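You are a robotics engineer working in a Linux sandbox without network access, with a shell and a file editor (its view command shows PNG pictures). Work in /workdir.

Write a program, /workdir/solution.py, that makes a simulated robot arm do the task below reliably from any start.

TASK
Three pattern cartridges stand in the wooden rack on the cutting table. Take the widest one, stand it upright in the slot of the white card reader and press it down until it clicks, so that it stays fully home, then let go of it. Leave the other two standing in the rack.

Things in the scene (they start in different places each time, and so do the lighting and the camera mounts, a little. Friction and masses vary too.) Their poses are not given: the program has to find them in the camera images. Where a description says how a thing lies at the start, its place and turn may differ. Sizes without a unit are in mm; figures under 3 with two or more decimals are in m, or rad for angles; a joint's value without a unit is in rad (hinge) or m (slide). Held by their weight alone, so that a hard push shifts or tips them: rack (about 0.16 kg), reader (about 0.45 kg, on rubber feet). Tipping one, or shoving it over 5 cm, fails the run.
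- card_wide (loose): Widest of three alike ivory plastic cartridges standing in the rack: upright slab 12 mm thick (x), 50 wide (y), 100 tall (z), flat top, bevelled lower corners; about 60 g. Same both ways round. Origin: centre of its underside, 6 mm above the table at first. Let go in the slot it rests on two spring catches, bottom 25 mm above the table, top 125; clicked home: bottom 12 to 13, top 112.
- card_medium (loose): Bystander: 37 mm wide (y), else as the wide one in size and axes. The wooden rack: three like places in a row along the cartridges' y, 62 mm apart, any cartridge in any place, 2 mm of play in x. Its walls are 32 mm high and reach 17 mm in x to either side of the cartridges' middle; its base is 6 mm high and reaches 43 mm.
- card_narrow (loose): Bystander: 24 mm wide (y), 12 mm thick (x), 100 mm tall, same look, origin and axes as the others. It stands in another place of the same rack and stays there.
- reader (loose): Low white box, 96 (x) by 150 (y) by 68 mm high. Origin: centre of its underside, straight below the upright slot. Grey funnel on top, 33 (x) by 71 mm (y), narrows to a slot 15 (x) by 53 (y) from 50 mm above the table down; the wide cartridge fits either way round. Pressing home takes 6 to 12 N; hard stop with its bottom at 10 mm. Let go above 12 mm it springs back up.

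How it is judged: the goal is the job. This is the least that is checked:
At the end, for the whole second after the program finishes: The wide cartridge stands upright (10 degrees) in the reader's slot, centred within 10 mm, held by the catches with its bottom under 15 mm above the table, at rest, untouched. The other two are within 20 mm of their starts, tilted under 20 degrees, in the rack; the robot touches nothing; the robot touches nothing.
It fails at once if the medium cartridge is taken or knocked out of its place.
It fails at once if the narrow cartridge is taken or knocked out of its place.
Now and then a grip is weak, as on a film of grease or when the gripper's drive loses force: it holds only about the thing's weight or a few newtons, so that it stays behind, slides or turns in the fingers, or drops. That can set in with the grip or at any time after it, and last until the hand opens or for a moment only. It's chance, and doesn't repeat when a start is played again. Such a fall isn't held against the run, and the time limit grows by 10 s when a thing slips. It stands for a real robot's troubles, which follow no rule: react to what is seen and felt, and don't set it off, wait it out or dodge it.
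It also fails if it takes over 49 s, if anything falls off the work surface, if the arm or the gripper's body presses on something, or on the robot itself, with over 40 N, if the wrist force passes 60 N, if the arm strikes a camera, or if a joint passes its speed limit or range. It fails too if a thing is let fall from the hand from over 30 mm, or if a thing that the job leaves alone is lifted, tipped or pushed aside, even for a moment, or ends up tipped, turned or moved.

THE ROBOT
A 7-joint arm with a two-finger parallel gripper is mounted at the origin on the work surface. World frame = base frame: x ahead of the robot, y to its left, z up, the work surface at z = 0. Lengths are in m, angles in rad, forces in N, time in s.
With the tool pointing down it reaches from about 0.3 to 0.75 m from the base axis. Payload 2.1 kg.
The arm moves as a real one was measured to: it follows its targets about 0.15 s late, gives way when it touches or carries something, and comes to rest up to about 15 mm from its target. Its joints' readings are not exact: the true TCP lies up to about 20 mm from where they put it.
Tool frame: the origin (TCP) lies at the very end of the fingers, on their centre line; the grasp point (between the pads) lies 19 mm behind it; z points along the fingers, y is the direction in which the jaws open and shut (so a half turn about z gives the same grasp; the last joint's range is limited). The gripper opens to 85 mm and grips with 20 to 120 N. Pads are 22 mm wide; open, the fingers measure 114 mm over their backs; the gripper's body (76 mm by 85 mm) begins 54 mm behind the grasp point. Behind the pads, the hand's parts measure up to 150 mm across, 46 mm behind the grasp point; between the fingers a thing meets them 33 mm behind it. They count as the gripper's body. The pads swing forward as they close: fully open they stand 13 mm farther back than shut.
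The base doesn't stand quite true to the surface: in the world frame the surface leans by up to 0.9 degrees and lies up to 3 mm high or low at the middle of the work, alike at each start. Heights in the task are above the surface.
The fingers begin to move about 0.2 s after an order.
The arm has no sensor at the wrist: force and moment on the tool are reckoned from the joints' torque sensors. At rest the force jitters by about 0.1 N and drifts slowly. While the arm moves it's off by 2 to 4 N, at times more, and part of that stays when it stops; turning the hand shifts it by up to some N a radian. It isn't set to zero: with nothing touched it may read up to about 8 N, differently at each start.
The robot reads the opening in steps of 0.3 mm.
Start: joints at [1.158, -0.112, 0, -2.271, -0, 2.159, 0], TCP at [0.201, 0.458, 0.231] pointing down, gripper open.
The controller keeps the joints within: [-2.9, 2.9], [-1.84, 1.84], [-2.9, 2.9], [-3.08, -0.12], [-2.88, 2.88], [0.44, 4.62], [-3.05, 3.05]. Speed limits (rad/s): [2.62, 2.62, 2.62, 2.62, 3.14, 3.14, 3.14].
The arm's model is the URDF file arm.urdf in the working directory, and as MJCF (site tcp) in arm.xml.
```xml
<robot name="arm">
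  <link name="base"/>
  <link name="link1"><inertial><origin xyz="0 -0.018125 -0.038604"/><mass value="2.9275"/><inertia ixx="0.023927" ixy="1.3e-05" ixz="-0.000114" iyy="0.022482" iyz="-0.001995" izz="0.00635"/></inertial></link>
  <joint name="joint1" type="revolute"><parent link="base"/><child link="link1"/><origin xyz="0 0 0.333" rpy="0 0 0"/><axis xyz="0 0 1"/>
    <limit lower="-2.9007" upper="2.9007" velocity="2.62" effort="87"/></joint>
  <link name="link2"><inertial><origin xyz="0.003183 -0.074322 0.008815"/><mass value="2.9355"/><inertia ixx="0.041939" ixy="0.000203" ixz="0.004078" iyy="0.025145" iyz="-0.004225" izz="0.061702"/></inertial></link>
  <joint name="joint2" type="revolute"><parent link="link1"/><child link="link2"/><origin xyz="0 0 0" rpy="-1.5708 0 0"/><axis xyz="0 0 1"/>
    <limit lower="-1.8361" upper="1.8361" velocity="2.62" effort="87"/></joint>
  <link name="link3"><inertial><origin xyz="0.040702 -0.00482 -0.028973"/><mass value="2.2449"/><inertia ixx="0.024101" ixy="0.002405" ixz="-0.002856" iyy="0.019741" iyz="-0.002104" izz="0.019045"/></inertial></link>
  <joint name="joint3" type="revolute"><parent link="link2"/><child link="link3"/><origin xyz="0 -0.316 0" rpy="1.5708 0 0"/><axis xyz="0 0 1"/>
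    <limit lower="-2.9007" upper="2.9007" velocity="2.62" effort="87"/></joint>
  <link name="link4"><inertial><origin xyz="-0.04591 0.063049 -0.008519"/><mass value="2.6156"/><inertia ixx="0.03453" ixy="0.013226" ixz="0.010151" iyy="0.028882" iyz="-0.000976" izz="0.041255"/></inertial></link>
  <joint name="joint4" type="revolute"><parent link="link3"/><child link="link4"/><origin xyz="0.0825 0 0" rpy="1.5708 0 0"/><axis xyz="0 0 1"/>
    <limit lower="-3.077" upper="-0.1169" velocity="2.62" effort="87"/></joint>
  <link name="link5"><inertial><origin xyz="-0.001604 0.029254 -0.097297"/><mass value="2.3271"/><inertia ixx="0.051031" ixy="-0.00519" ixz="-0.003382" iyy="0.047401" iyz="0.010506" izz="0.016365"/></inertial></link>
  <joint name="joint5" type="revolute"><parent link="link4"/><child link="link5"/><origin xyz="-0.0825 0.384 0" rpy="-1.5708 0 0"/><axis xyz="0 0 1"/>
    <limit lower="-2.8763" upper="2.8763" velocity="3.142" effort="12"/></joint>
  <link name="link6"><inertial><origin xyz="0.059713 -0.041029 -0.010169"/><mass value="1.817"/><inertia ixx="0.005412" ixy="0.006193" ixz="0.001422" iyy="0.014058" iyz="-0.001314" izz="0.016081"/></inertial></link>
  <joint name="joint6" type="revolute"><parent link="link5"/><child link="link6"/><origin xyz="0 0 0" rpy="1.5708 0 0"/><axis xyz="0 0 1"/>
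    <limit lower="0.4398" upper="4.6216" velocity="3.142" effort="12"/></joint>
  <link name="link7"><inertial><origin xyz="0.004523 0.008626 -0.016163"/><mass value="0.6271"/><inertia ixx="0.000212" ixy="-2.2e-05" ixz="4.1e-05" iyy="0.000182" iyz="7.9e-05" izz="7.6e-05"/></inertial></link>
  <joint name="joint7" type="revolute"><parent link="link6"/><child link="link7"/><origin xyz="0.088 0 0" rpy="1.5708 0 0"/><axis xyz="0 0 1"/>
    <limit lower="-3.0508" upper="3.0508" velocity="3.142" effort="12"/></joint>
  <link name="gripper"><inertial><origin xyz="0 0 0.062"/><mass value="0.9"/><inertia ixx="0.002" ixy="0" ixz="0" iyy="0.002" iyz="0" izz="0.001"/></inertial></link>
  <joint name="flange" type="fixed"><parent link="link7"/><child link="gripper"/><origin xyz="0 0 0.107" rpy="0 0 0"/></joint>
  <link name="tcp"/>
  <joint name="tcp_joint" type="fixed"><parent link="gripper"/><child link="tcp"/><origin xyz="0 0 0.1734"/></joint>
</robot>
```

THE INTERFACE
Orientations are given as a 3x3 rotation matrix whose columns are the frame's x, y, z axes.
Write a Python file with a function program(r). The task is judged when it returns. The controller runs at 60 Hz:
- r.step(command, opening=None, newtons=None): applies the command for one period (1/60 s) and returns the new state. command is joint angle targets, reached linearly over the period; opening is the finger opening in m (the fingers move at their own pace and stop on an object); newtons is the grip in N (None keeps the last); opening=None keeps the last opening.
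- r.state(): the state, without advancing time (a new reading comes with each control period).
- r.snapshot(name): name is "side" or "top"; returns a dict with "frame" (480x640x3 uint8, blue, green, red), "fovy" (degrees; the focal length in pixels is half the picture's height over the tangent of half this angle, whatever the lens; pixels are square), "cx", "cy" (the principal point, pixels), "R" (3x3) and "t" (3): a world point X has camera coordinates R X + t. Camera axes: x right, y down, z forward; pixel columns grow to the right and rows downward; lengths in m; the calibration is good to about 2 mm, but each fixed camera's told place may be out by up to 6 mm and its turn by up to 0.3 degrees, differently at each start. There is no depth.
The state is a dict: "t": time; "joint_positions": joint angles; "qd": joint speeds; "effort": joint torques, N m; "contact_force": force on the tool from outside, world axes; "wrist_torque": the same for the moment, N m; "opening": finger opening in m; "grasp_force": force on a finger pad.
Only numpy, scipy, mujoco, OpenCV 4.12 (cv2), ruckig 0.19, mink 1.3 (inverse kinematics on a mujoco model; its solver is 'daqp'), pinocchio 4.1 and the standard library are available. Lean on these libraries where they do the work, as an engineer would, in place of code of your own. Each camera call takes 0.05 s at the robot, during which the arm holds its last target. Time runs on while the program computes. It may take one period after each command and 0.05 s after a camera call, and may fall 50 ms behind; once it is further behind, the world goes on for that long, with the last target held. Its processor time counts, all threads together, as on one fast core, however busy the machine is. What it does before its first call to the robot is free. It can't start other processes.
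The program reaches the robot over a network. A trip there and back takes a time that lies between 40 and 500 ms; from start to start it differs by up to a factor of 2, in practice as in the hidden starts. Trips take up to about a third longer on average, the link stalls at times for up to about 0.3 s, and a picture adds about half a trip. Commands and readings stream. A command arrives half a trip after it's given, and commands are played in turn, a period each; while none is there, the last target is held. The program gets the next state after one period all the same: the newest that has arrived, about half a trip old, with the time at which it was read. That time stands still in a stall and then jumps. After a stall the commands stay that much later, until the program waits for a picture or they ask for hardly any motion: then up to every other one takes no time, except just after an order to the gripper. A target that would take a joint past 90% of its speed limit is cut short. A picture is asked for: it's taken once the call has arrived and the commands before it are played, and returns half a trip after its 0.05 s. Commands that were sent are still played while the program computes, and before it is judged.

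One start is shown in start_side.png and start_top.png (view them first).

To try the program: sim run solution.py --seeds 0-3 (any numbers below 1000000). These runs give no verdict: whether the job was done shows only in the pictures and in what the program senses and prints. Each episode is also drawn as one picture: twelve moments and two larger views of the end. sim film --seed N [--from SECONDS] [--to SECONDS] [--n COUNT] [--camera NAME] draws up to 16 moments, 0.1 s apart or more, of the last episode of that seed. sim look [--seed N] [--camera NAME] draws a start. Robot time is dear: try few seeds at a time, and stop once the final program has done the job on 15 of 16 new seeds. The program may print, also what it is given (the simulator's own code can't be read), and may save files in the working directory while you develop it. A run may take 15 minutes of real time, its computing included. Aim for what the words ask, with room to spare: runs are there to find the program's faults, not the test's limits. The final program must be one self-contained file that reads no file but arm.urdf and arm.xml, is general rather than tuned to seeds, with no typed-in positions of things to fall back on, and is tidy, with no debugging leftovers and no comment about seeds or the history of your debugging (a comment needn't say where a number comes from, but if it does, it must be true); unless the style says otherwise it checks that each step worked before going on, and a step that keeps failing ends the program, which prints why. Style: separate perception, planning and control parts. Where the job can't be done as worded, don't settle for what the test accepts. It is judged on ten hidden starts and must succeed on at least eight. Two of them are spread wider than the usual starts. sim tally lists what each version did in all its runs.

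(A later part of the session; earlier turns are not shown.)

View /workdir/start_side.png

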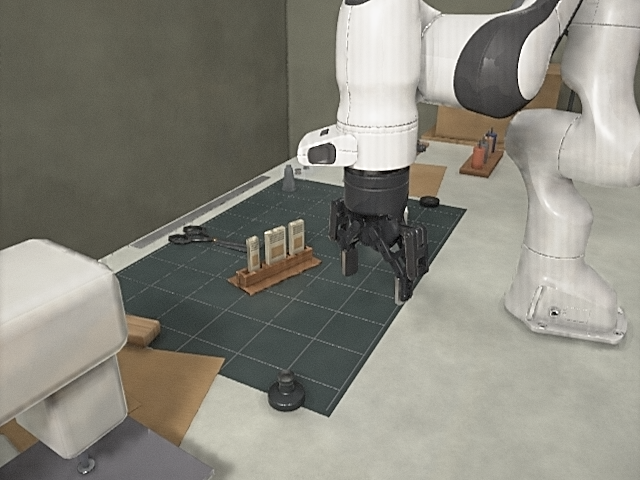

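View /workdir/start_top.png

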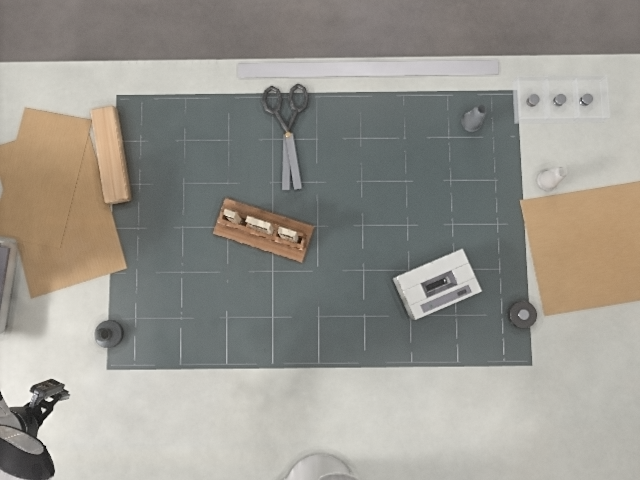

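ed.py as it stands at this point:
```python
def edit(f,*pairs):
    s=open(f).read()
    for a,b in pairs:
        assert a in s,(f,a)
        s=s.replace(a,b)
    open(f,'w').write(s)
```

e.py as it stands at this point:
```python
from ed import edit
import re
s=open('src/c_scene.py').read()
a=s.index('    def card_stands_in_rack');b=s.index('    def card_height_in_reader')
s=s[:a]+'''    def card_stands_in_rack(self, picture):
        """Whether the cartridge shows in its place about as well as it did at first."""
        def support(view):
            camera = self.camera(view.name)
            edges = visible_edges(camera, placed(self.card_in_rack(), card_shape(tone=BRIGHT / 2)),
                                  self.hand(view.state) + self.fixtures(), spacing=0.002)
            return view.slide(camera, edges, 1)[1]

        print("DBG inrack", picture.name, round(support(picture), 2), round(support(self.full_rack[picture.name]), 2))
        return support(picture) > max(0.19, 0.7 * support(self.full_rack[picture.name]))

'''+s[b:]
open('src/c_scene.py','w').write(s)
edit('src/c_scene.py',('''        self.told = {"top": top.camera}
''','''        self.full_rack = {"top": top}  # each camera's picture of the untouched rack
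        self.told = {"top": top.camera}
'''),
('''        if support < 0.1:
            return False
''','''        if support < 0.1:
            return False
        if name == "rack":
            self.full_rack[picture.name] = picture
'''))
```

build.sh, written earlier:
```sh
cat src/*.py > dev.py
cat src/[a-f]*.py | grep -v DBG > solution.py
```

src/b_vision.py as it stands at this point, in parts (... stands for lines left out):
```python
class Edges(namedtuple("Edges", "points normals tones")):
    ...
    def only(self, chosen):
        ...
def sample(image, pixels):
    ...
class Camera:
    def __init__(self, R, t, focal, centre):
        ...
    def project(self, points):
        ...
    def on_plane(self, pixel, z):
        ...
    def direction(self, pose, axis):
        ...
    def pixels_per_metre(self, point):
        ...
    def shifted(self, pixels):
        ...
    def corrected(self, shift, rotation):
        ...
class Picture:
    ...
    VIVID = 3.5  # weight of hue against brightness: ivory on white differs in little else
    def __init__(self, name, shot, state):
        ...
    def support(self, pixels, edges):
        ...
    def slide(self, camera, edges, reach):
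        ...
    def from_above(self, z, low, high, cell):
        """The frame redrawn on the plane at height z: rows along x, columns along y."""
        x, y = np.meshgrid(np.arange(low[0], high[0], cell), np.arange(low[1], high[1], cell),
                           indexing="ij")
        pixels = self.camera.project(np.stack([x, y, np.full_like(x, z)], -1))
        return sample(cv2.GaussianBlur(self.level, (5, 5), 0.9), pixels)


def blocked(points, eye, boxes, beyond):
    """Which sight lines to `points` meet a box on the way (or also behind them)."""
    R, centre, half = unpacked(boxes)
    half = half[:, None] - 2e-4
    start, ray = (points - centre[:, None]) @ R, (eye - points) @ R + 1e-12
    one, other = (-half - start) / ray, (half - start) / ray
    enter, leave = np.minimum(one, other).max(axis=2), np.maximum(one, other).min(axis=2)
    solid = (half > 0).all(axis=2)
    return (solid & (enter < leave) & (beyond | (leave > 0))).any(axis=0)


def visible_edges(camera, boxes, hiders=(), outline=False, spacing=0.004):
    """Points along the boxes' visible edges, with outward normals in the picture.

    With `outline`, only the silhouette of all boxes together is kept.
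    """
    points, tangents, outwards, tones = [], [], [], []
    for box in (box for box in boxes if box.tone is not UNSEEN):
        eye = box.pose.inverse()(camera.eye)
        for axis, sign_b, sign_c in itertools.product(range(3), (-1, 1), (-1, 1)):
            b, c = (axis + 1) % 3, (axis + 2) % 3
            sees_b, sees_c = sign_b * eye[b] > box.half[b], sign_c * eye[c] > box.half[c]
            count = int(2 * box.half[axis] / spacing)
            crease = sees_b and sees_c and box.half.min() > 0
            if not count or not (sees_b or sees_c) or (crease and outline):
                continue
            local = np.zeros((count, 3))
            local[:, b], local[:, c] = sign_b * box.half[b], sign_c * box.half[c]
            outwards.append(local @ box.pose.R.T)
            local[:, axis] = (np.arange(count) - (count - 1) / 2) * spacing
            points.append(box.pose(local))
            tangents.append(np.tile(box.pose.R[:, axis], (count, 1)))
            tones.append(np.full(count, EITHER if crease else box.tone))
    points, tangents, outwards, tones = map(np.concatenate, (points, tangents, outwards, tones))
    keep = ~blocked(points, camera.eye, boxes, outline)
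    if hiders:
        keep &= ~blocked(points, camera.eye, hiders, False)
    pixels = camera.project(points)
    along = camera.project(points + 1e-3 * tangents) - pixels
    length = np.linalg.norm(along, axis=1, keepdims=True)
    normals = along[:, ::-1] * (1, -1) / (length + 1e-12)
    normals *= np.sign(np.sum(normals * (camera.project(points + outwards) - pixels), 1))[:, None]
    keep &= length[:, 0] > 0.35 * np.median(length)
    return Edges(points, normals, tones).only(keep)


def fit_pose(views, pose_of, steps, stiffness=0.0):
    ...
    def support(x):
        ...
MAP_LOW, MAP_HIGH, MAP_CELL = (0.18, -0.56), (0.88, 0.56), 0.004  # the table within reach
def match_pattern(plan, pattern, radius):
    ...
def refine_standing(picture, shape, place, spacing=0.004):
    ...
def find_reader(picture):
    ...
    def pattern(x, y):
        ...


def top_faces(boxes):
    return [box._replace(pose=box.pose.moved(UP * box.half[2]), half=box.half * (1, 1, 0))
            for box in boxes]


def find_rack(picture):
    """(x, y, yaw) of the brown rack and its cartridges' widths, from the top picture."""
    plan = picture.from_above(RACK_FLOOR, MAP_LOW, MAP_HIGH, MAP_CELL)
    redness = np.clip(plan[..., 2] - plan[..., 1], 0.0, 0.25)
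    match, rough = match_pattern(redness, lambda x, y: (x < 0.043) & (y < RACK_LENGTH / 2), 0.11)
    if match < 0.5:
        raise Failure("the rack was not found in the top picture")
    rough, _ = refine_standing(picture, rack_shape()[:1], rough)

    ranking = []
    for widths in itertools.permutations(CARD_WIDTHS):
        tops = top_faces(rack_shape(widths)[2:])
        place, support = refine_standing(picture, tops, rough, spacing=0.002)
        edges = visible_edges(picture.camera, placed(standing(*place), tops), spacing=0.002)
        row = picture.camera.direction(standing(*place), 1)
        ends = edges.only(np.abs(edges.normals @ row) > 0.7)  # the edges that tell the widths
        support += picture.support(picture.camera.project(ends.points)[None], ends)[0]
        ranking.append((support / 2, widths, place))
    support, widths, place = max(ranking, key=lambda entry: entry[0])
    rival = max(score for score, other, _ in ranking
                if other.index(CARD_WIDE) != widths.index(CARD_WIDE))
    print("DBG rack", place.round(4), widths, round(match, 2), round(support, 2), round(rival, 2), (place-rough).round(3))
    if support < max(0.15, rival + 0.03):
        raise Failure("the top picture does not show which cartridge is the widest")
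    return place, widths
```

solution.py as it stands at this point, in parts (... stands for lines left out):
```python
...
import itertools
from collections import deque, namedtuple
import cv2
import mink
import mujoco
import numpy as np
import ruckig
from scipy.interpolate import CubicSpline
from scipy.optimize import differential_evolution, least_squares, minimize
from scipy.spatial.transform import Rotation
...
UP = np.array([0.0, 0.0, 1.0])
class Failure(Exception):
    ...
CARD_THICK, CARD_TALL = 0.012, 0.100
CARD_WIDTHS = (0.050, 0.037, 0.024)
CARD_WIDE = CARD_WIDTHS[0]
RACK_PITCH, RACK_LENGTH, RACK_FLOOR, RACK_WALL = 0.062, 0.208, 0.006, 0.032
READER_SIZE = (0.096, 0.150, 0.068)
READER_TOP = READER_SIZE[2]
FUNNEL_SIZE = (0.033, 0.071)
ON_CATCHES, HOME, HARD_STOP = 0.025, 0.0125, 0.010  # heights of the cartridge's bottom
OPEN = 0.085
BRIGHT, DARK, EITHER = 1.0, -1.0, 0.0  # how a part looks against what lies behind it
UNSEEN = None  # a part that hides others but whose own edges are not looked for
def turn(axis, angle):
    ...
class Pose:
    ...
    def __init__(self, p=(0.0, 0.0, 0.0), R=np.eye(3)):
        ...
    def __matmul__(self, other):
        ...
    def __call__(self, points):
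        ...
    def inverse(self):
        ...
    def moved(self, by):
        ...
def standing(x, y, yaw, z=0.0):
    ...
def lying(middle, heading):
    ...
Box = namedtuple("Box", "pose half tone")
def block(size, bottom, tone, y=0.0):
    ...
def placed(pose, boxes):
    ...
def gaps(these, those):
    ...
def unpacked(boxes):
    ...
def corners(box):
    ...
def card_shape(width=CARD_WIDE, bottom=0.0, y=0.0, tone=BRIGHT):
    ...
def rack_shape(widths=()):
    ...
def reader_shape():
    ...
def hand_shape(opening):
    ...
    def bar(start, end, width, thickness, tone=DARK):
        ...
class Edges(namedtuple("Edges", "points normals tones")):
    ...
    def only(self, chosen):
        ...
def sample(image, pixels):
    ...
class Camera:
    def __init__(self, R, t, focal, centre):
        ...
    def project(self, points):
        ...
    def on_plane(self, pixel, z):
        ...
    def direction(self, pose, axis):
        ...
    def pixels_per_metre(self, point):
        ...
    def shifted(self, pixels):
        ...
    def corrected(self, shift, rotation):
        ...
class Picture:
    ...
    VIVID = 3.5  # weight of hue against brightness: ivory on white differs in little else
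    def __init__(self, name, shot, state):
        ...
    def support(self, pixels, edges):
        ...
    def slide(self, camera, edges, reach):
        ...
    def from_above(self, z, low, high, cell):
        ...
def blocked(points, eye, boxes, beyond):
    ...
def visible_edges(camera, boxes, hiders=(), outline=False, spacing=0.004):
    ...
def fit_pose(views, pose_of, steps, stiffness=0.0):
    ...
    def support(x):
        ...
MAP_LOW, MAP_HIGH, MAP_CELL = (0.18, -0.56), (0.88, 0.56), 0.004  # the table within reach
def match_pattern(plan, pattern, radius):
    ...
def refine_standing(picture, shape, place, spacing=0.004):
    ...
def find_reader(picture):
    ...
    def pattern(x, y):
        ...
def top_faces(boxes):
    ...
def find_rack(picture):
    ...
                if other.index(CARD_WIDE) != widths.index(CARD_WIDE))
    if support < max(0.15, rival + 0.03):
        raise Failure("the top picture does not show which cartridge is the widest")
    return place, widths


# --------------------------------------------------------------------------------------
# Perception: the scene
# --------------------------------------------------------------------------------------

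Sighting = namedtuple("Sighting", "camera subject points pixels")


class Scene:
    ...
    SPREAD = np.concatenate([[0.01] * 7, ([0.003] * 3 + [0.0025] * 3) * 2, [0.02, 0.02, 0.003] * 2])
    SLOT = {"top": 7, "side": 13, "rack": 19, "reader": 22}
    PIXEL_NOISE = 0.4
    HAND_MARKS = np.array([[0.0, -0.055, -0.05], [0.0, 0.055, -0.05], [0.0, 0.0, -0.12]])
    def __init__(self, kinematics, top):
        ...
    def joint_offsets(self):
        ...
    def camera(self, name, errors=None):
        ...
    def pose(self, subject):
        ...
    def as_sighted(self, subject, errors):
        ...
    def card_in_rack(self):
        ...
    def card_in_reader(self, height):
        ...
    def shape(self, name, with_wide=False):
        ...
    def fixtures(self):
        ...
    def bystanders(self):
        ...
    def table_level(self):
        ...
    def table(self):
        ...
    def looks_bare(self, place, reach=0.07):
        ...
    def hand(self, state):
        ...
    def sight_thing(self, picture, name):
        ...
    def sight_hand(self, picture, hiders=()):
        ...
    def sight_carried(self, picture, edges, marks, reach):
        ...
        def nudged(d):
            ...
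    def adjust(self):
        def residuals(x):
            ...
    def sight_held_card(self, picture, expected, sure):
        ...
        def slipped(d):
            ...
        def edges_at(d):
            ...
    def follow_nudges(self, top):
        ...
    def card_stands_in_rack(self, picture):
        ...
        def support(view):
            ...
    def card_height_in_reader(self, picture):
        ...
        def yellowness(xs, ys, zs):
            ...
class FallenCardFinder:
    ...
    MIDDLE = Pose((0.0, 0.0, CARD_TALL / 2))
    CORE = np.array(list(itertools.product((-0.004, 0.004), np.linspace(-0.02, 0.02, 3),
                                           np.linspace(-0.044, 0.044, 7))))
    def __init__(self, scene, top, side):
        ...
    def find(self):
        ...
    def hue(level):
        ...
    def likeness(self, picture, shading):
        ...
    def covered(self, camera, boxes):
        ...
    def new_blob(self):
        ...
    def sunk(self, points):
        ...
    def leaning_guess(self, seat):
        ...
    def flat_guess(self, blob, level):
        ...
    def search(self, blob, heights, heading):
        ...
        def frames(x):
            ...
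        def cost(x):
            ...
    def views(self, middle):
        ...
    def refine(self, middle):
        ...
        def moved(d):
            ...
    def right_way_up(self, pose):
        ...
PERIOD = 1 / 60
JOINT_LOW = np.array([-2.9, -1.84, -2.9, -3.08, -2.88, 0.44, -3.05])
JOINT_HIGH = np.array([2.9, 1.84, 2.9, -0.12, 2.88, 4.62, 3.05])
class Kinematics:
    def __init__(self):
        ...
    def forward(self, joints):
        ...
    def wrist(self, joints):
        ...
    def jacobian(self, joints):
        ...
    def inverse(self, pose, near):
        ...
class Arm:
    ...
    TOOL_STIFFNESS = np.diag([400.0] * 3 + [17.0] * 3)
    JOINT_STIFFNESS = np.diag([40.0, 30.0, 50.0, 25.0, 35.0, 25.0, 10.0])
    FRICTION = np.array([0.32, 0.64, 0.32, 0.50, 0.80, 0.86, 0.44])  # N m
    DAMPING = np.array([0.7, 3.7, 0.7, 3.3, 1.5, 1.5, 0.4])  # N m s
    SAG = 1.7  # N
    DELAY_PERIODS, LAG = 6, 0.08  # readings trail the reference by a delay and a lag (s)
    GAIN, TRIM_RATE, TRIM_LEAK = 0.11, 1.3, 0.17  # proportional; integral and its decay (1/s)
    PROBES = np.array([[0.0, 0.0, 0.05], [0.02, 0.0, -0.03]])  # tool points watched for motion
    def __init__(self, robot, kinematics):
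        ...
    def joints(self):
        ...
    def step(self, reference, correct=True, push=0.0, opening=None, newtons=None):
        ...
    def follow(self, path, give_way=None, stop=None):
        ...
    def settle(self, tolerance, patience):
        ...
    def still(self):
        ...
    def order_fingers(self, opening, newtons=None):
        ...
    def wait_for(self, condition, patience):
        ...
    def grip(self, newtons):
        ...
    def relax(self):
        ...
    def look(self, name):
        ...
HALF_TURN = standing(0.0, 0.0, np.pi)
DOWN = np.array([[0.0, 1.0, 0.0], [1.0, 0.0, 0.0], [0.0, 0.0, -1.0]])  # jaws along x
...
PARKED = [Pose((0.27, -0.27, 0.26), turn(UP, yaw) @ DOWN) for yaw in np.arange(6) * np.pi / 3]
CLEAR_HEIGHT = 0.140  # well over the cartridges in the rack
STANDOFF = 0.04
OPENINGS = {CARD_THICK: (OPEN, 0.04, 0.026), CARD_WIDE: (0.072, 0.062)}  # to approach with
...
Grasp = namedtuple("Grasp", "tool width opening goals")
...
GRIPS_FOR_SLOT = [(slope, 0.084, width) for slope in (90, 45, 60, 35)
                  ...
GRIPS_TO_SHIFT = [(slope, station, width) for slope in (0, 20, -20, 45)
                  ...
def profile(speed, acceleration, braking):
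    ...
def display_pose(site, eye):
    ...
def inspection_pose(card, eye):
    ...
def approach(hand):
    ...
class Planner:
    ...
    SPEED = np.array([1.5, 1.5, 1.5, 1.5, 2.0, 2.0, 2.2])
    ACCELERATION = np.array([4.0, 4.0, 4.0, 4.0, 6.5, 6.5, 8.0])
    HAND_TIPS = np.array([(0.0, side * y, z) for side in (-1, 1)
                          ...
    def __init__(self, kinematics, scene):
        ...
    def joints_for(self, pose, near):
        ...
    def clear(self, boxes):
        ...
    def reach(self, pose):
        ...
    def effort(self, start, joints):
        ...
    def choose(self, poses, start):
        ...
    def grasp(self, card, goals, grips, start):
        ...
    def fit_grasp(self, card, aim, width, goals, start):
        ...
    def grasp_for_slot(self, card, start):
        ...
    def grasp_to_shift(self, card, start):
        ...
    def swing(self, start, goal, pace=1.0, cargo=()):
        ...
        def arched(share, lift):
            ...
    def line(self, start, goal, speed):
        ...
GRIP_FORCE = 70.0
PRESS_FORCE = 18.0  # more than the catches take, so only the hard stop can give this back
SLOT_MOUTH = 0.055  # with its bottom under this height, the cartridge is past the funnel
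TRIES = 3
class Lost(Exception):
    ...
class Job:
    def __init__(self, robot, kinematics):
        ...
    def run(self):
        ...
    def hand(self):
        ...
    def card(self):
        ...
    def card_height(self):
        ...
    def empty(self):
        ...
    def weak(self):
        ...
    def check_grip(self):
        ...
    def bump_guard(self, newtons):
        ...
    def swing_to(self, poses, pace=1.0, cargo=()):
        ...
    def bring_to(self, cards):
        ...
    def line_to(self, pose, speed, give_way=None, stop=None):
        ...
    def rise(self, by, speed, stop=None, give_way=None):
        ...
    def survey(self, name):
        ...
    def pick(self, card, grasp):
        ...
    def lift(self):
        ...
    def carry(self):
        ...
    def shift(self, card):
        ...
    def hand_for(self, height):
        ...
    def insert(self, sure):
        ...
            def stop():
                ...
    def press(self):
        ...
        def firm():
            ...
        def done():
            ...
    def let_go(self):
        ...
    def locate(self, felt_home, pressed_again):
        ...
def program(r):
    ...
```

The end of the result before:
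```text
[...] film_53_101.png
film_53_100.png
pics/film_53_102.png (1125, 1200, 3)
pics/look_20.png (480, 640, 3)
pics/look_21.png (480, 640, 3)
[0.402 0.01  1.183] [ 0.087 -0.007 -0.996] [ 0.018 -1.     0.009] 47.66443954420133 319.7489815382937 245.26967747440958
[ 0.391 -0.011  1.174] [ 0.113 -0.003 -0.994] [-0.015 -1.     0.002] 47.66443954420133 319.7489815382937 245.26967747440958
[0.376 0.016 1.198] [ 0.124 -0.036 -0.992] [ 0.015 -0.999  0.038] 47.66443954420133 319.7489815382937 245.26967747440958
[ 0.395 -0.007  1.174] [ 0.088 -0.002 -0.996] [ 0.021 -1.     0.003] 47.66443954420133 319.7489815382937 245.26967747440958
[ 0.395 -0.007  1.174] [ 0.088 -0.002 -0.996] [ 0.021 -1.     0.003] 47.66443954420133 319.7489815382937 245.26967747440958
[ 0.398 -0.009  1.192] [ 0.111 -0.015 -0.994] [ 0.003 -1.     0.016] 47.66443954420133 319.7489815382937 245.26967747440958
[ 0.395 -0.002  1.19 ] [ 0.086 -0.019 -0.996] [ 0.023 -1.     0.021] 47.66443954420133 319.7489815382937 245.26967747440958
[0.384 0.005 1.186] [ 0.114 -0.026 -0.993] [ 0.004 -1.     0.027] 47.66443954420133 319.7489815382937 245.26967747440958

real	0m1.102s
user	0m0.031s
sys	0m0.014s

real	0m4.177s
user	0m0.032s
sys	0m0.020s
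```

```bash
cd /workdir; mkdir -p looks; for s in $(seq 200 299); do f=$(sim look --seed $s --camera top | awk '{print $2}'); cp $f looks/$s.png; done; ls looks | wc -l
cat > t18.py <<'E'
from dev import *
import dev,pickle,sys,glob
dev.print=lambda *a:None
np.set_printoptions(suppress=True,linewidth=200)
shots={f[9:15]:pickle.load(open(f,'rb'))[2][0][1] for f in sorted(glob.glob('data/run*'))}
shots={k:v for k,v in {v['t'].tobytes():(k,v) for k,v in shots.items()}.values()}
shots['s103']=pickle.load(open('data/start_722b.pkl','rb'))[0]
R=Rotation.from_matrix([v['R'] for v in shots.values()]).mean().as_matrix()
eye=np.mean([-np.array(v['R']).T@v['t'] for v in shots.values()],axis=0)
for f in sorted(glob.glob('looks/*.png')):
    shots['L'+f[6:9]]=dict(shots['s103'],frame=cv2.imread(f),R=R,t=-R@eye)
pickle.dump(shots,open('data/shots.pkl','wb'))
for k,v in shots.items():
    p=Picture('top',v,None)
    for f in (find_reader,find_rack):
        try: f(p)
        except Failure as e: print(k,e)
print(len(shots))
E
python t18.py
```

```text
116
s103 the top picture does not show which cartridge is the widest
L220 the top picture does not show which cartridge is the widest
L244 the top picture does not show which cartridge is the widest
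L288 the top picture does not show which cartridge is the widest
137
```

```bash
cd /workdir; cat > t19.py <<'E'
from dev import *
import dev,pickle,sys,glob
dev.print=lambda *a:None
np.set_printoptions(suppress=True,linewidth=200)
shots=pickle.load(open('data/shots.pkl','rb'));res={}
PER=list(itertools.permutations(CARD_WIDTHS))
for k,v in shots.items():
    picture=Picture('top',v,None);camera=picture.camera
    plan = picture.from_above(RACK_FLOOR, MAP_LOW, MAP_HIGH, MAP_CELL)
    redness = np.clip(plan[..., 2] - plan[..., 1], 0.0, 0.25)
    match, rough = match_pattern(redness, lambda x, y: (x < 0.043) & (y < RACK_LENGTH / 2), 0.11)
    rough, sp = refine_standing(picture, rack_shape()[:1], rough)
    rows=[]
    for widths in PER:
        tops = top_faces(rack_shape(widths)[2:])
        place, support = refine_standing(picture, tops, rough, spacing=0.002)
        edges = visible_edges(camera, placed(standing(*place), tops), spacing=0.002)
        row = camera.direction(standing(*place), 1)
        ends = edges.only(np.abs(edges.normals @ row) > 0.7)
        A=(support+picture.support(camera.project(ends.points)[None], ends)[0])/2
        b=placed(standing(*rough),rack_shape(widths))
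        cards=[block((CARD_THICK,w,CARD_TALL+RACK_FLOOR-RACK_WALL),RACK_WALL,BRIGHT,(i-1)*RACK_PITCH) for i,w in enumerate(widths)]
        e=visible_edges(camera,placed(standing(*rough),cards),outline=True,spacing=.001)
        sh,B=picture.slide(camera,e,2)
        # area
        pose=standing(*rough)
        c=camera.project(pose((0,0,.06))).round().astype(int);x0,y0=c-70
        m=np.zeros((140*4,140*4),np.uint8)
        for box in placed(pose,cards):
            cv2.fillConvexPoly(m,cv2.convexHull(np.round((camera.project(corners(box))-(x0,y0)+.5)*4-.5).astype(np.int32)),255)
        m=cv2.resize(m,(140,140),interpolation=cv2.INTER_AREA).astype(np.float32)/255
        rows.append((A,B,sh,place-rough,m))
    L=picture.level[y0-2:y0+142,x0-2:x0+142]
    zone=cv2.dilate((np.max([r[4] for r in rows],0)>.3).astype(np.uint8),np.ones((3,3)))
    C=[];D=[]
    for r in rows:
        C.append(cv2.matchTemplate(L[...,1].copy(),r[4],cv2.TM_CCOEFF_NORMED,mask=zone).max())
        D.append(cv2.matchTemplate((L[...,0]+L[...,1]-L[...,2]).copy(),r[4],cv2.TM_CCOEFF_NORMED,mask=zone).max())
    res[k]=dict(A=[r[0] for r in rows],B=[r[1] for r in rows],C=C,D=D,d=[r[3] for r in rows],sh=[r[2] for r in rows],rough=rough,match=match,sp=sp)
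pickle.dump(res,open('data/res.pkl','wb'))
def margin(s,i): return s[i]-max(s[j] for j in range(6) if PER[j].index(.05)!=PER[i].index(.05))
M=[]
for k,r in res.items():
    i=int(np.argmax(np.sum([r[m] for m in 'ABCD'],0)))
    M.append([margin(r[m],i) for m in 'ABCD']+[r[m][i] for m in 'ABCD']+[r['match'],r['sp']])
    if min(M[-1][:4])<.04 or abs(r['d'][i][:2]).max()>.003: print(k,PER[i],np.round(M[-1],2),r['d'][i].round(4),r['sh'][i].round(1),r['rough'].round(2))
print(np.percentile(M,[0,5,50],axis=0).round(2))
E
python t19.py
```

```text
616340 (0.05, 0.024, 0.037) [0.25 0.07 0.06 0.03 0.48 0.35 0.67 0.67 0.92 0.51] [-0.      0.0012  0.0038] [-1.4 -1.1] [0.45 0.24 0.04]
7c337b (0.037, 0.05, 0.024) [ 0.21 -0.03  0.11  0.1   0.54  0.33  0.75  0.77  0.94  0.55] [-0.0001  0.0015  0.0014] [-1.4  0.2] [ 0.44 -0.09  0.61]
a65ec8 (0.05, 0.024, 0.037) [0.28 0.11 0.05 0.02 0.48 0.35 0.65 0.64 0.91 0.52] [-0.      0.0011 -0.0002] [-0.5 -0.4] [ 0.67  0.26 -0.35]
bff74c (0.05, 0.037, 0.024) [ 0.26 -0.02 -0.08 -0.12  0.45  0.28  0.43  0.4   0.92  0.41] [ 0.0011 -0.0005 -0.0125] [ 0.  -1.6] [ 0.65  0.28 -0.67]
s103 (0.024, 0.037, 0.05) [-0.03  0.09  0.12  0.11  0.16  0.59  0.85  0.83  0.93  0.5 ] [-0.0007  0.0011  0.0046] [0.6 0. ] [ 0.5  -0.3   0.29]
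L203 (0.024, 0.05, 0.037) [0.27 0.17 0.07 0.03 0.49 0.33 0.63 0.63 0.91 0.51] [-0.001   0.0018  0.0031] [-1.5 -0.1] [ 0.6   0.22 -0.13]
L204 (0.024, 0.037, 0.05) [0.27 0.03 0.08 0.09 0.49 0.37 0.68 0.69 0.92 0.48] [0.0044 0.0019 0.0015] [-1.  -2.2] [ 0.49  0.22 -0.36]
L205 (0.05, 0.024, 0.037) [ 0.23  0.05  0.02 -0.01  0.45  0.13  0.41  0.44  0.94  0.54] [-0.002   0.002   0.0049] [-0.8 -0.4] [ 0.56  0.27 -0.04]
L208 (0.037, 0.024, 0.05) [0.24 0.1  0.07 0.09 0.43 0.22 0.46 0.54 0.91 0.53] [-0.0032 -0.0009  0.0004] [-0.5  0.8] [0.54 0.23 0.38]
L210 (0.05, 0.037, 0.024) [-0.04  0.1   0.08  0.09  0.3   0.51  0.78  0.8   0.92  0.5 ] [-0.0003  0.0003 -0.0059] [0.2 0.1] [ 0.5  -0.19  0.48]
L211 (0.05, 0.037, 0.024) [0.26 0.12 0.04 0.07 0.45 0.22 0.33 0.39 0.93 0.54] [-0.0019  0.0017  0.0057] [-2.   0.2] [0.53 0.26 0.31]
L216 (0.037, 0.05, 0.024) [0.25 0.09 0.08 0.1  0.46 0.24 0.52 0.52 0.94 0.53] [-0.0038 -0.0005  0.0091] [-0.8  1.2] [0.5  0.22 0.22]
L219 (0.037, 0.05, 0.024) [0.12 0.08 0.02 0.   0.28 0.38 0.71 0.72 0.91 0.53] [ 0.0028  0.0011 -0.0049] [ 0.4 -2.8] [ 0.59 -0.17  0.56]
L220 (0.037, 0.024, 0.05) [-0.    0.07  0.13  0.07  0.19  0.47  0.79  0.79  0.93  0.52] [-0.0013  0.0035 -0.002 ] [-0.5 -0.4] [ 0.58 -0.22  0.53]
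L223 (0.05, 0.024, 0.037) [0.26 0.31 0.14 0.19 0.43 0.48 0.66 0.72 0.92 0.55] [0.0007 0.0047 0.0035] [-1.  -0.1] [ 0.54 -0.29 -0.51]
L225 (0.05, 0.037, 0.024) [ 0.15 -0.    0.19  0.19  0.46  0.36  0.71  0.73  0.92  0.5 ] [-0.0002 -0.0014 -0.0031] [-3.  -1.8] [ 0.46  0.13 -0.48]
L226 (0.024, 0.037, 0.05) [0.24 0.06 0.04 0.08 0.47 0.15 0.34 0.43 0.9  0.47] [-0.0013  0.0016  0.005 ] [-1.9  1.1] [0.63 0.28 0.28]
L228 (0.024, 0.037, 0.05) [0.11 0.1  0.12 0.13 0.4  0.4  0.68 0.69 0.93 0.49] [-0.003   0.0039  0.0028] [-3.   0.5] [0.44 0.2  0.06]
L229 (0.037, 0.024, 0.05) [0.26 0.02 0.07 0.1  0.46 0.15 0.43 0.52 0.94 0.52] [-0.0002  0.0029  0.0056] [-1.6 -0.6] [0.47 0.21 0.33]
L231 (0.024, 0.037, 0.05) [0.28 0.15 0.19 0.2  0.5  0.37 0.66 0.71 0.92 0.53] [-0.0001  0.0056 -0.0019] [-1.5  0.2] [ 0.55 -0.11 -0.13]
L234 (0.037, 0.05, 0.024) [ 0.24 -0.   -0.05 -0.08  0.47  0.29  0.56  0.53  0.93  0.5 ] [-0.0017 -0.0004 -0.0057] [-1.6  0.2] [ 0.5   0.28 -0.2 ]
L236 (0.037, 0.05, 0.024) [0.1  0.16 0.05 0.04 0.26 0.38 0.56 0.62 0.91 0.52] [0.0001 0.0002 0.0047] [0.6 0. ] [ 0.57 -0.25  0.13]
L237 (0.037, 0.05, 0.024) [0.2  0.19 0.22 0.22 0.47 0.34 0.7  0.74 0.92 0.55] [-0.001   0.0043  0.0044] [-2.1  0. ] [0.44 0.04 0.25]
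L238 (0.05, 0.024, 0.037) [0.24 0.13 0.03 0.04 0.46 0.21 0.33 0.39 0.91 0.51] [-0.0024  0.0019  0.0045] [-1.2  0.5] [0.59 0.3  0.28]
L239 (0.024, 0.037, 0.05) [0.14 0.12 0.12 0.12 0.46 0.52 0.75 0.77 0.93 0.49] [-0.002   0.0037 -0.0032] [-1.6  0.4] [ 0.45  0.05 -0.62]
L244 (0.037, 0.024, 0.05) [0.01 0.12 0.17 0.13 0.29 0.53 0.8  0.8  0.93 0.54] [-0.0019  0.0001  0.0011] [0.5 0.5] [ 0.42 -0.25 -0.1 ]
L246 (0.024, 0.05, 0.037) [ 0.29  0.04  0.01 -0.02  0.48  0.25  0.6   0.6   0.93  0.51] [-0.0009  0.0012  0.0078] [-1.  -1.2] [ 0.51  0.2  -0.12]
L248 (0.037, 0.024, 0.05) [0.24 0.02 0.09 0.1  0.53 0.28 0.74 0.77 0.93 0.49] [-0.002   0.0027  0.0058] [-1.5 -0.5] [ 0.47  0.1  -0.  ]
L255 (0.037, 0.05, 0.024) [0.08 0.16 0.07 0.05 0.26 0.36 0.6  0.63 0.93 0.55] [-0.0012  0.0037  0.0099] [-0.4  0.2] [ 0.57 -0.21  0.21]
L256 (0.05, 0.024, 0.037) [ 0.25  0.07 -0.01 -0.04  0.43  0.19  0.37  0.41  0.92  0.49] [-0.      0.001  -0.0092] [-1.4 -1.1] [ 0.58  0.28 -0.03]
L257 (0.037, 0.05, 0.024) [0.07 0.11 0.04 0.01 0.22 0.39 0.68 0.67 0.92 0.51] [-0.0012  0.0001 -0.0055] [ 1.  -0.1] [ 0.57 -0.27  0.24]
L259 (0.024, 0.05, 0.037) [0.27 0.12 0.04 0.01 0.48 0.18 0.32 0.38 0.91 0.51] [0.0007 0.001  0.0078] [-1.4 -0.4] [ 0.63  0.22 -0.04]
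L261 (0.037, 0.024, 0.05) [0.26 0.02 0.09 0.12 0.43 0.19 0.55 0.6  0.93 0.49] [0.0004 0.0007 0.0094] [-0.4 -2.5] [ 0.57  0.21 -0.32]
L262 (0.05, 0.024, 0.037) [0.04 0.11 0.1  0.13 0.24 0.4  0.66 0.7  0.91 0.48] [ 0.0024  0.0037 -0.0006] [-0.8 -0.6] [ 0.47 -0.22 -0.06]
L263 (0.024, 0.05, 0.037) [0.2  0.28 0.17 0.18 0.45 0.45 0.66 0.72 0.91 0.48] [ 0.0032  0.0011 -0.0031] [-0.6 -1. ] [0.5  0.18 0.47]
L264 (0.037, 0.024, 0.05) [ 0.16 -0.02  0.09  0.1   0.48  0.32  0.67  0.7   0.94  0.51] [ 0.0003  0.003  -0.0018] [-1.9  0. ] [ 0.48  0.12 -0.83]
L267 (0.05, 0.024, 0.037) [0.31 0.34 0.19 0.2  0.56 0.48 0.69 0.74 0.9  0.53] [-0.003  -0.0012  0.0046] [0.5 0.6] [ 0.65 -0.07 -0.37]
L268 (0.024, 0.05, 0.037) [0.27 0.12 0.04 0.   0.47 0.22 0.41 0.46 0.92 0.54] [-0.0005  0.0005 -0.0041] [-1.  -0.6] [ 0.63  0.24 -0.01]
L273 (0.05, 0.024, 0.037) [0.25 0.1  0.01 0.02 0.49 0.12 0.29 0.32 0.83 0.49] [-0.0016 -0.0018  0.0059] [-0.1  0.6] [0.57 0.31 0.64]
L276 (0.024, 0.05, 0.037) [0.25 0.2  0.11 0.13 0.44 0.29 0.43 0.53 0.92 0.56] [ 0.003  -0.0025  0.0071] [ 0.7 -0.9] [0.48 0.16 0.63]
L285 (0.024, 0.05, 0.037) [0.23 0.25 0.13 0.17 0.49 0.41 0.59 0.67 0.91 0.57] [-0.0005  0.0041 -0.0017] [-0.5  0.4] [ 0.45 -0.28 -0.8 ]
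L286 (0.037, 0.05, 0.024) [0.22 0.32 0.22 0.22 0.46 0.47 0.67 0.74 0.91 0.54] [-0.001   0.0034 -0.0027] [-1.   0.2] [ 0.57 -0.18 -0.51]
L288 (0.037, 0.05, 0.024) [0.02 0.03 0.06 0.02 0.22 0.56 0.81 0.8  0.92 0.51] [ 0.0019 -0.0006  0.005 ] [ 2.7 -1. ] [ 0.39 -0.27  0.05]
L289 (0.05, 0.024, 0.037) [0.3  0.01 0.07 0.05 0.51 0.22 0.6  0.61 0.93 0.57] [-0.0006 -0.0002  0.0007] [-0.6 -1.1] [0.45 0.17 0.09]
L293 (0.05, 0.024, 0.037) [0.26 0.07 0.07 0.03 0.5  0.44 0.7  0.68 0.93 0.49] [0.0023 0.0019 0.0046] [-0.9 -1.4] [ 0.57  0.26 -0.52]
L294 (0.05, 0.024, 0.037) [0.26 0.19 0.1  0.08 0.47 0.43 0.73 0.72 0.92 0.56] [ 0.      0.0034 -0.0012] [-1.2 -0.5] [ 0.57  0.1  -0.55]
L299 (0.05, 0.037, 0.024) [0.25 0.13 0.06 0.09 0.48 0.17 0.33 0.38 0.92 0.51] [-0.002   0.003   0.0091] [-1.   0.5] [0.61 0.18 0.4 ]
[[-0.04 -0.03 -0.08 -0.12  0.16  0.12  0.26  0.32  0.83  0.41]
 [ 0.07  0.02  0.03  0.    0.25  0.17  0.33  0.4   0.9   0.48]
 [ 0.22  0.15  0.11  0.13  0.46  0.38  0.66  0.69  0.92  0.52]]
```

```bash
cd /workdir; cat > t20.py <<'E'
from dev import *
import dev,pickle,time
np.set_printoptions(suppress=True,linewidth=200)
shots=pickle.load(open('data/shots.pkl','rb'));res=pickle.load(open('data/res.pkl','rb'))
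PER=list(itertools.permutations(CARD_WIDTHS))
def margin(s,i): return s[i]-max(s[j] for j in range(6) if PER[j].index(.05)!=PER[i].index(.05))
def likeness(picture,boxes,spots):
    """per-face regression"""
    cam=picture.camera
    R,c,h=unpacked(boxes)
    start,ray=(cam.eye-c[:,None])@R,(spots-cam.eye)@R+1e-12
    one,other=(-h[:,None]-start)/ray,(h[:,None]-start)/ray
    near=np.minimum(one,other);enter,leave=near.max(2),np.maximum(one,other).min(2)
    enter=np.where(enter<leave,enter,np.inf);first=enter.argmin(0);n=np.arange(len(spots))
    face=near.argmax(2)[first,n];hit=np.isfinite(enter.min(0))
    return np.where(hit,face+1,0)
M=[];t=time.time()
for k,v in shots.items():
    r=res[k];picture=Picture('top',v,None);cam=picture.camera;pose=standing(*r['rough'])
    E=[]
    # spots: on the top plane, strip covering
    xs,ys=np.mgrid[-.04:.04:.0015,-.13:.13:.0015];spots=pose(np.stack([xs.ravel(),ys.ravel(),np.full(xs.size,.106)],1))
    def cards(ws): return placed(pose,[block((CARD_THICK,w,.074),RACK_WALL,BRIGHT,(i-1)*RACK_PITCH) for i,w in enumerate(ws)])
    spots=spots[likeness(picture,cards([.058]*3),spots)>0]
    sh=np.mgrid[-2:2.1:1,-2:2.1:1].reshape(2,-1).T
    col=sample(picture.level,cam.project(spots)[None]+sh[:,None]).astype(float)
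    col=col@(2*np.eye(3)+(1-2)/3)
    for ws in PER:
        f=likeness(picture,cards(ws),spots);X=np.eye(4)[f]
        resid=col-X@(np.linalg.pinv(X)@col)
        E.append((1-(resid**2).sum((1,2))/((col-col.mean(1,keepdims=True))**2).sum((1,2))).max())
    r['E']=np.array(E);r['AB']=np.add(r['A'],r['B']);r['ABC']=r['AB']+r['C'];r['ABE']=r['AB']+E
    i=int(np.argmax(r['ABE']+r['C']))
    M.append([margin(r[m],i) for m in ('AB','ABC','E','ABE')]+[r['AB'][i],np.sort(r['AB'])[-1]-np.sort(r['AB'])[-2]])
    if M[-1][0]<.16 or M[-1][2]<.05: print(k,PER[i],np.round(M[-1],2))
print(np.percentile(M,[0,5,50],axis=0).round(2),(time.time()-t)/137)
E
python t20.py
```

```text
508290 (0.05, 0.037, 0.024) [0.43 0.53 0.05 0.49 0.72 0.43]
600c1a (0.037, 0.05, 0.024) [0.34 0.42 0.03 0.4  0.6  0.34]
s103 (0.024, 0.037, 0.05) [0.13 0.29 0.28 0.45 0.75 0.13]
L210 (0.05, 0.037, 0.024) [0.13 0.2  0.25 0.38 0.81 0.13]
L215 (0.024, 0.05, 0.037) [0.37 0.49 0.02 0.39 0.65 0.37]
L220 (0.037, 0.024, 0.05) [0.14 0.29 0.22 0.38 0.66 0.07]
L244 (0.037, 0.024, 0.05) [0.16 0.33 0.33 0.49 0.82 0.13]
L262 (0.05, 0.024, 0.037) [0.16 0.26 0.22 0.38 0.64 0.16]
L284 (0.024, 0.05, 0.037) [0.38 0.44 0.05 0.43 0.63 0.38]
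L288 (0.037, 0.05, 0.024) [0.14 0.22 0.15 0.31 0.77 0.09]
[[0.13 0.2  0.02 0.31 0.57 0.07]
 [0.17 0.26 0.07 0.37 0.61 0.17]
 [0.38 0.48 0.19 0.54 0.81 0.35]] 0.0329485600882203
```

```bash
cd /workdir; grep -n "def blocked" -A12 src/b_vision.py; cat > e.py <<'E'
from ed import edit
s=open('src/b_vision.py').read()
a=s.index('def blocked');b=s.index('def visible_edges')
s=s[:a]+'''def crossings(points, eye, boxes):
    """Where the lines from `points` (at 0) to the eye (at 1) pass between the boxes' faces.

    Returns where they enter and where they leave, each by box, point and the box's axis.
    """
    R, centre, half = unpacked(boxes)
    half = half[:, None] - 2e-4
    start, ray = (points - centre[:, None]) @ R, (eye - points) @ R + 1e-12
    one, other = (-half - start) / ray, (half - start) / ray
    return np.minimum(one, other), np.maximum(one, other)


def blocked(points, eye, boxes, beyond):
    """Which sight lines to `points` meet a box on the way (or also behind them)."""
    boxes = [box for box in boxes if box.half.min() > 0]
    if not boxes:
        return np.zeros(len(points), bool)
    enter, leave = crossings(points, eye, boxes)
    enter, leave = enter.max(axis=2), leave.min(axis=2)
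    return ((enter < leave) & (beyond | (leave > 0))).any(axis=0)


def faces_seen(points, eye, boxes):
    """For the sight line through each point, the axis of the first face it meets, or 3."""
    enter, leave = crossings(points, eye, boxes)
    front = np.where(enter.max(axis=2) < leave.min(axis=2), leave.min(axis=2), -np.inf)
    axes = leave.argmin(axis=2)[front.argmax(axis=0), np.arange(len(points))]
    return np.where(np.isfinite(front.max(axis=0)), axes, 3)


'''+s[b:]
a=s.index('def find_rack')
print(s[a:])
s=s[:a]+'''def fit_tops(picture, rough, widths):
    """The rack's place refined by the cartridges' top faces, and how well their edges lie."""
    tops = top_faces(rack_shape(widths)[2:])
    place, support = refine_standing(picture, tops, rough, spacing=0.002)
    edges = visible_edges(picture.camera, placed(standing(*place), tops), spacing=0.002)
    row = picture.camera.direction(standing(*place), 1)
    ends = edges.only(np.abs(edges.normals @ row) > 0.7)  # the edges that tell the widths
    return place, (support + picture.support(picture.camera.project(ends.points)[None], ends)[0]) / 2


def fit_faces(picture, rough, widths):
    """The share of the colour variance along the row that the cartridges' faces explain.

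    This tells the widths even when the light leaves no edge between their tops and sides.
    """
    def faces(points, widths):
        row = [block((CARD_THICK, width, RACK_FLOOR + CARD_TALL - RACK_WALL), RACK_WALL, BRIGHT, y)
               for width, y in zip(widths, (-RACK_PITCH, 0.0, RACK_PITCH))]
        return faces_seen(points, picture.camera.eye, placed(standing(*rough), row))

    grid = np.mgrid[-0.04:0.04:0.0015, -0.13:0.13:0.0015, 0:1].reshape(3, -1).T
    points = standing(*rough, RACK_FLOOR + CARD_TALL)(grid)
    points = points[faces(points, [RACK_PITCH - 0.004] * 3) < 3]
    shifts = np.mgrid[-2:3, -2:3].reshape(2, -1).T
    colours = sample(picture.level, picture.camera.project(points) + shifts[:, None])
    colours = colours @ (2 * np.eye(3) - 1 / 3)  # hue counts double
    members = np.eye(4)[faces(points, widths)]
    unexplained = colours - members @ (np.linalg.pinv(members) @ colours)
    return 1 - (unexplained.var(axis=1).sum(axis=1) / colours.var(axis=1).sum(axis=1)).min()


def find_rack(picture):
    """(x, y, yaw) of the brown rack and its cartridges' widths, from the top picture."""
    plan = picture.from_above(RACK_FLOOR, MAP_LOW, MAP_HIGH, MAP_CELL)
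    redness = np.clip(plan[..., 2] - plan[..., 1], 0.0, 0.25)
    match, rough = match_pattern(redness, lambda x, y: (x < 0.043) & (y < RACK_LENGTH / 2), 0.11)
    if match < 0.5:
        raise Failure("the rack was not found in the top picture")
    rough, _ = refine_standing(picture, rack_shape()[:1], rough)

    ranking = []
    for widths in itertools.permutations(CARD_WIDTHS):
        place, support = fit_tops(picture, rough, widths)
        ranking.append((support + fit_faces(picture, rough, widths), widths, place))
    score, widths, place = max(ranking, key=lambda entry: entry[0])
    rival = max(entry[0] for entry in ranking
                if entry[1].index(CARD_WIDE) != widths.index(CARD_WIDE))
    print("DBG rack", widths, round(score, 2), round(score - rival, 2))
    if score < max(0.4, rival + 0.04):
        raise Failure("the top picture does not show which cartridge is the widest")
    return place, widths


'''
s=s.replace('''    return place, (support + picture.support(picture.camera.project(ends.points)[None], ends)[0]) / 2
''','''    support += picture.support(picture.camera.project(ends.points)[None], ends)[0]
    return place, support / 2
''')
open('src/b_vision.py','w').write(s)
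E
python e.py; sh build.sh; cat > t21.py <<'E'
from dev import *
import dev,pickle,time
shots=pickle.load(open('data/shots.pkl','rb'));res=pickle.load(open('data/res.pkl','rb'))
PER=list(itertools.permutations(CARD_WIDTHS));V=[];dev.print=lambda *a:V.append(a[2:]);t=time.time()
for k,v in shots.items():
    pl,w=find_rack(Picture('top',v,None));r=res[k]
    i=int(np.argmax(np.sum([r[m] for m in 'ABCD'],0)))
    if w!=PER[i] or V[-1][1]<.22: print(k,w,PER[i],V[-1])
print(np.percentile(V,[0,5,50],axis=0),(time.time()-t)/137)
E
python t21.py; tail -c 200 src/b_vision.py | cat -A | tail -4; head -3 src/c_scene.py
```

```text
92:def blocked(points, eye, boxes, beyond):
93-    """Which sight lines to `points` meet a box on the way (or also behind them)."""
94-    R, centre, half = unpacked(boxes)
95-    half = half[:, None] - 2e-4
96-    start, ray = (points - centre[:, None]) @ R, (eye - points) @ R + 1e-12
97-    one, other = (-half - start) / ray, (half - start) / ray
98-    enter, leave = np.minimum(one, other).max(axis=2), np.maximum(one, other).min(axis=2)
99-    solid = (half > 0).all(axis=2)
100-    return (solid & (enter < leave) & (beyond | (leave > 0))).any(axis=0)
101-
102-
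103-def visible_edges(camera, boxes, hiders=(), outline=False, spacing=0.004):
104-    """Points along the boxes' visible edges, with outward normals in the picture.
def find_rack(picture):
    """(x, y, yaw) of the brown rack and its cartridges' widths, from the top picture."""
    plan = picture.from_above(RACK_FLOOR, MAP_LOW, MAP_HIGH, MAP_CELL)
    redness = np.clip(plan[..., 2] - plan[..., 1], 0.0, 0.25)
    match, rough = match_pattern(redness, lambda x, y: (x < 0.043) & (y < RACK_LENGTH / 2), 0.11)
    if match < 0.5:
        raise Failure("the rack was not found in the top picture")
    rough, _ = refine_standing(picture, rack_shape()[:1], rough)

    ranking = []
    for widths in itertools.permutations(CARD_WIDTHS):
        tops = top_faces(rack_shape(widths)[2:])
        place, support = refine_standing(picture, tops, rough, spacing=0.002)
        edges = visible_edges(picture.camera, placed(standing(*place), tops), spacing=0.002)
        row = picture.camera.direction(standing(*place), 1)
        ends = edges.only(np.abs(edges.normals @ row) > 0.7)  # the edges that tell the widths
        support += picture.support(picture.camera.project(ends.points)[None], ends)[0]
        ranking.append((support / 2, widths, place))
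    support, widths, place = max(ranking, key=lambda entry: entry[0])
    rival = max(score for score, other, _ in ranking
                if other.index(CARD_WIDE) != widths.index(CARD_WIDE))
    print("DBG rack", place.round(4), widths, round(match, 2), round(support, 2), round(rival, 2), (place-rough).round(3))
    if support < max(0.15, rival + 0.03):
        raise Failure("the top picture does not show which cartridge is the widest")
    return place, widths

L292 (0.024, 0.05, 0.037) (0.024, 0.05, 0.037) (np.float64(0.91), np.float64(0.18))
[[0.82  0.18 ]
 [0.88  0.248]
 [1.09  0.4  ]] 0.2576981182516056
        raise Failure("the top picture does not show which cartridge is the widest")$
    return place, widths$
$
$


# --------------------------------------------------------------------------------------
```

```bash
cd /workdir; python - <<'E'
s=open('src/b_vision.py').read().rstrip('\n')+'\n';open('src/b_vision.py','w').write(s)
E
sh build.sh; python - <<'E'
s=open('/workdir/solution.py').read();print('\n\n\n\n' in s,[l for l in s.split('\n') if len(l)>100]);i=s.index('# Perception: the scene');print(s[i-200:i+30])
E
md5sum solution.py; sim run solution.py --seeds 103-107
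```

```text
False []
       raise Failure("the top picture does not show which cartridge is the widest")
    return place, widths


# --------------------------------------------------------------------------------------
# Perception: the scene
# ----
61ceffa6ea1550d5d06a417367cd2272  solution.py
seed 103: ran (24.84 s, 0.56 s of it while the program computed)
  peaks (forces smoothed over 0.04 s; joint_speed as a share of its limit): {'wrist_N': 22.85, 'joint_speed': 0.61}
  printed:
    The wide cartridge is home in the reader.
seed 104: ran (22.13 s, 0.48 s of it while the program computed)
  peaks (forces smoothed over 0.04 s; joint_speed as a share of its limit): {'wrist_N': 10.68, 'joint_speed': 0.61}
  printed:
    The wide cartridge is home in the reader.
seed 105: ran (24.74 s, 0.52 s of it while the program computed)
  peaks (forces smoothed over 0.04 s; joint_speed as a share of its limit): {'wrist_N': 11.01, 'joint_speed': 0.64}
  printed:
    The wide cartridge is home in the reader.
seed 106: ran (21.97 s, 0.53 s of it while the program computed)
  peaks (forces smoothed over 0.04 s; joint_speed as a share of its limit): {'wrist_N': 18.93, 'joint_speed': 0.66}
  printed:
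    The wide cartridge is home in the reader.
seed 107: ran (23.41 s, 0.45 s of it while the program computed)
  peaks (forces smoothed over 0.04 s; joint_speed as a share of its limit): {'wrist_N': 19.51, 'joint_speed': 0.6}
  printed:
    The wide cartridge is home in the reader.
seed 103 drawn, picture: /workdir/pics/film_59_103.png
seed 104 drawn, picture: /workdir/pics/film_59_104.png
seed 105 drawn, picture: /workdir/pics/film_59_105.png
seed 106 drawn, picture: /workdir/pics/film_59_106.png
seed 107 drawn, picture: /workdir/pics/film_59_107.png
5 run
```

View /workdir/pics/film_59_103.png

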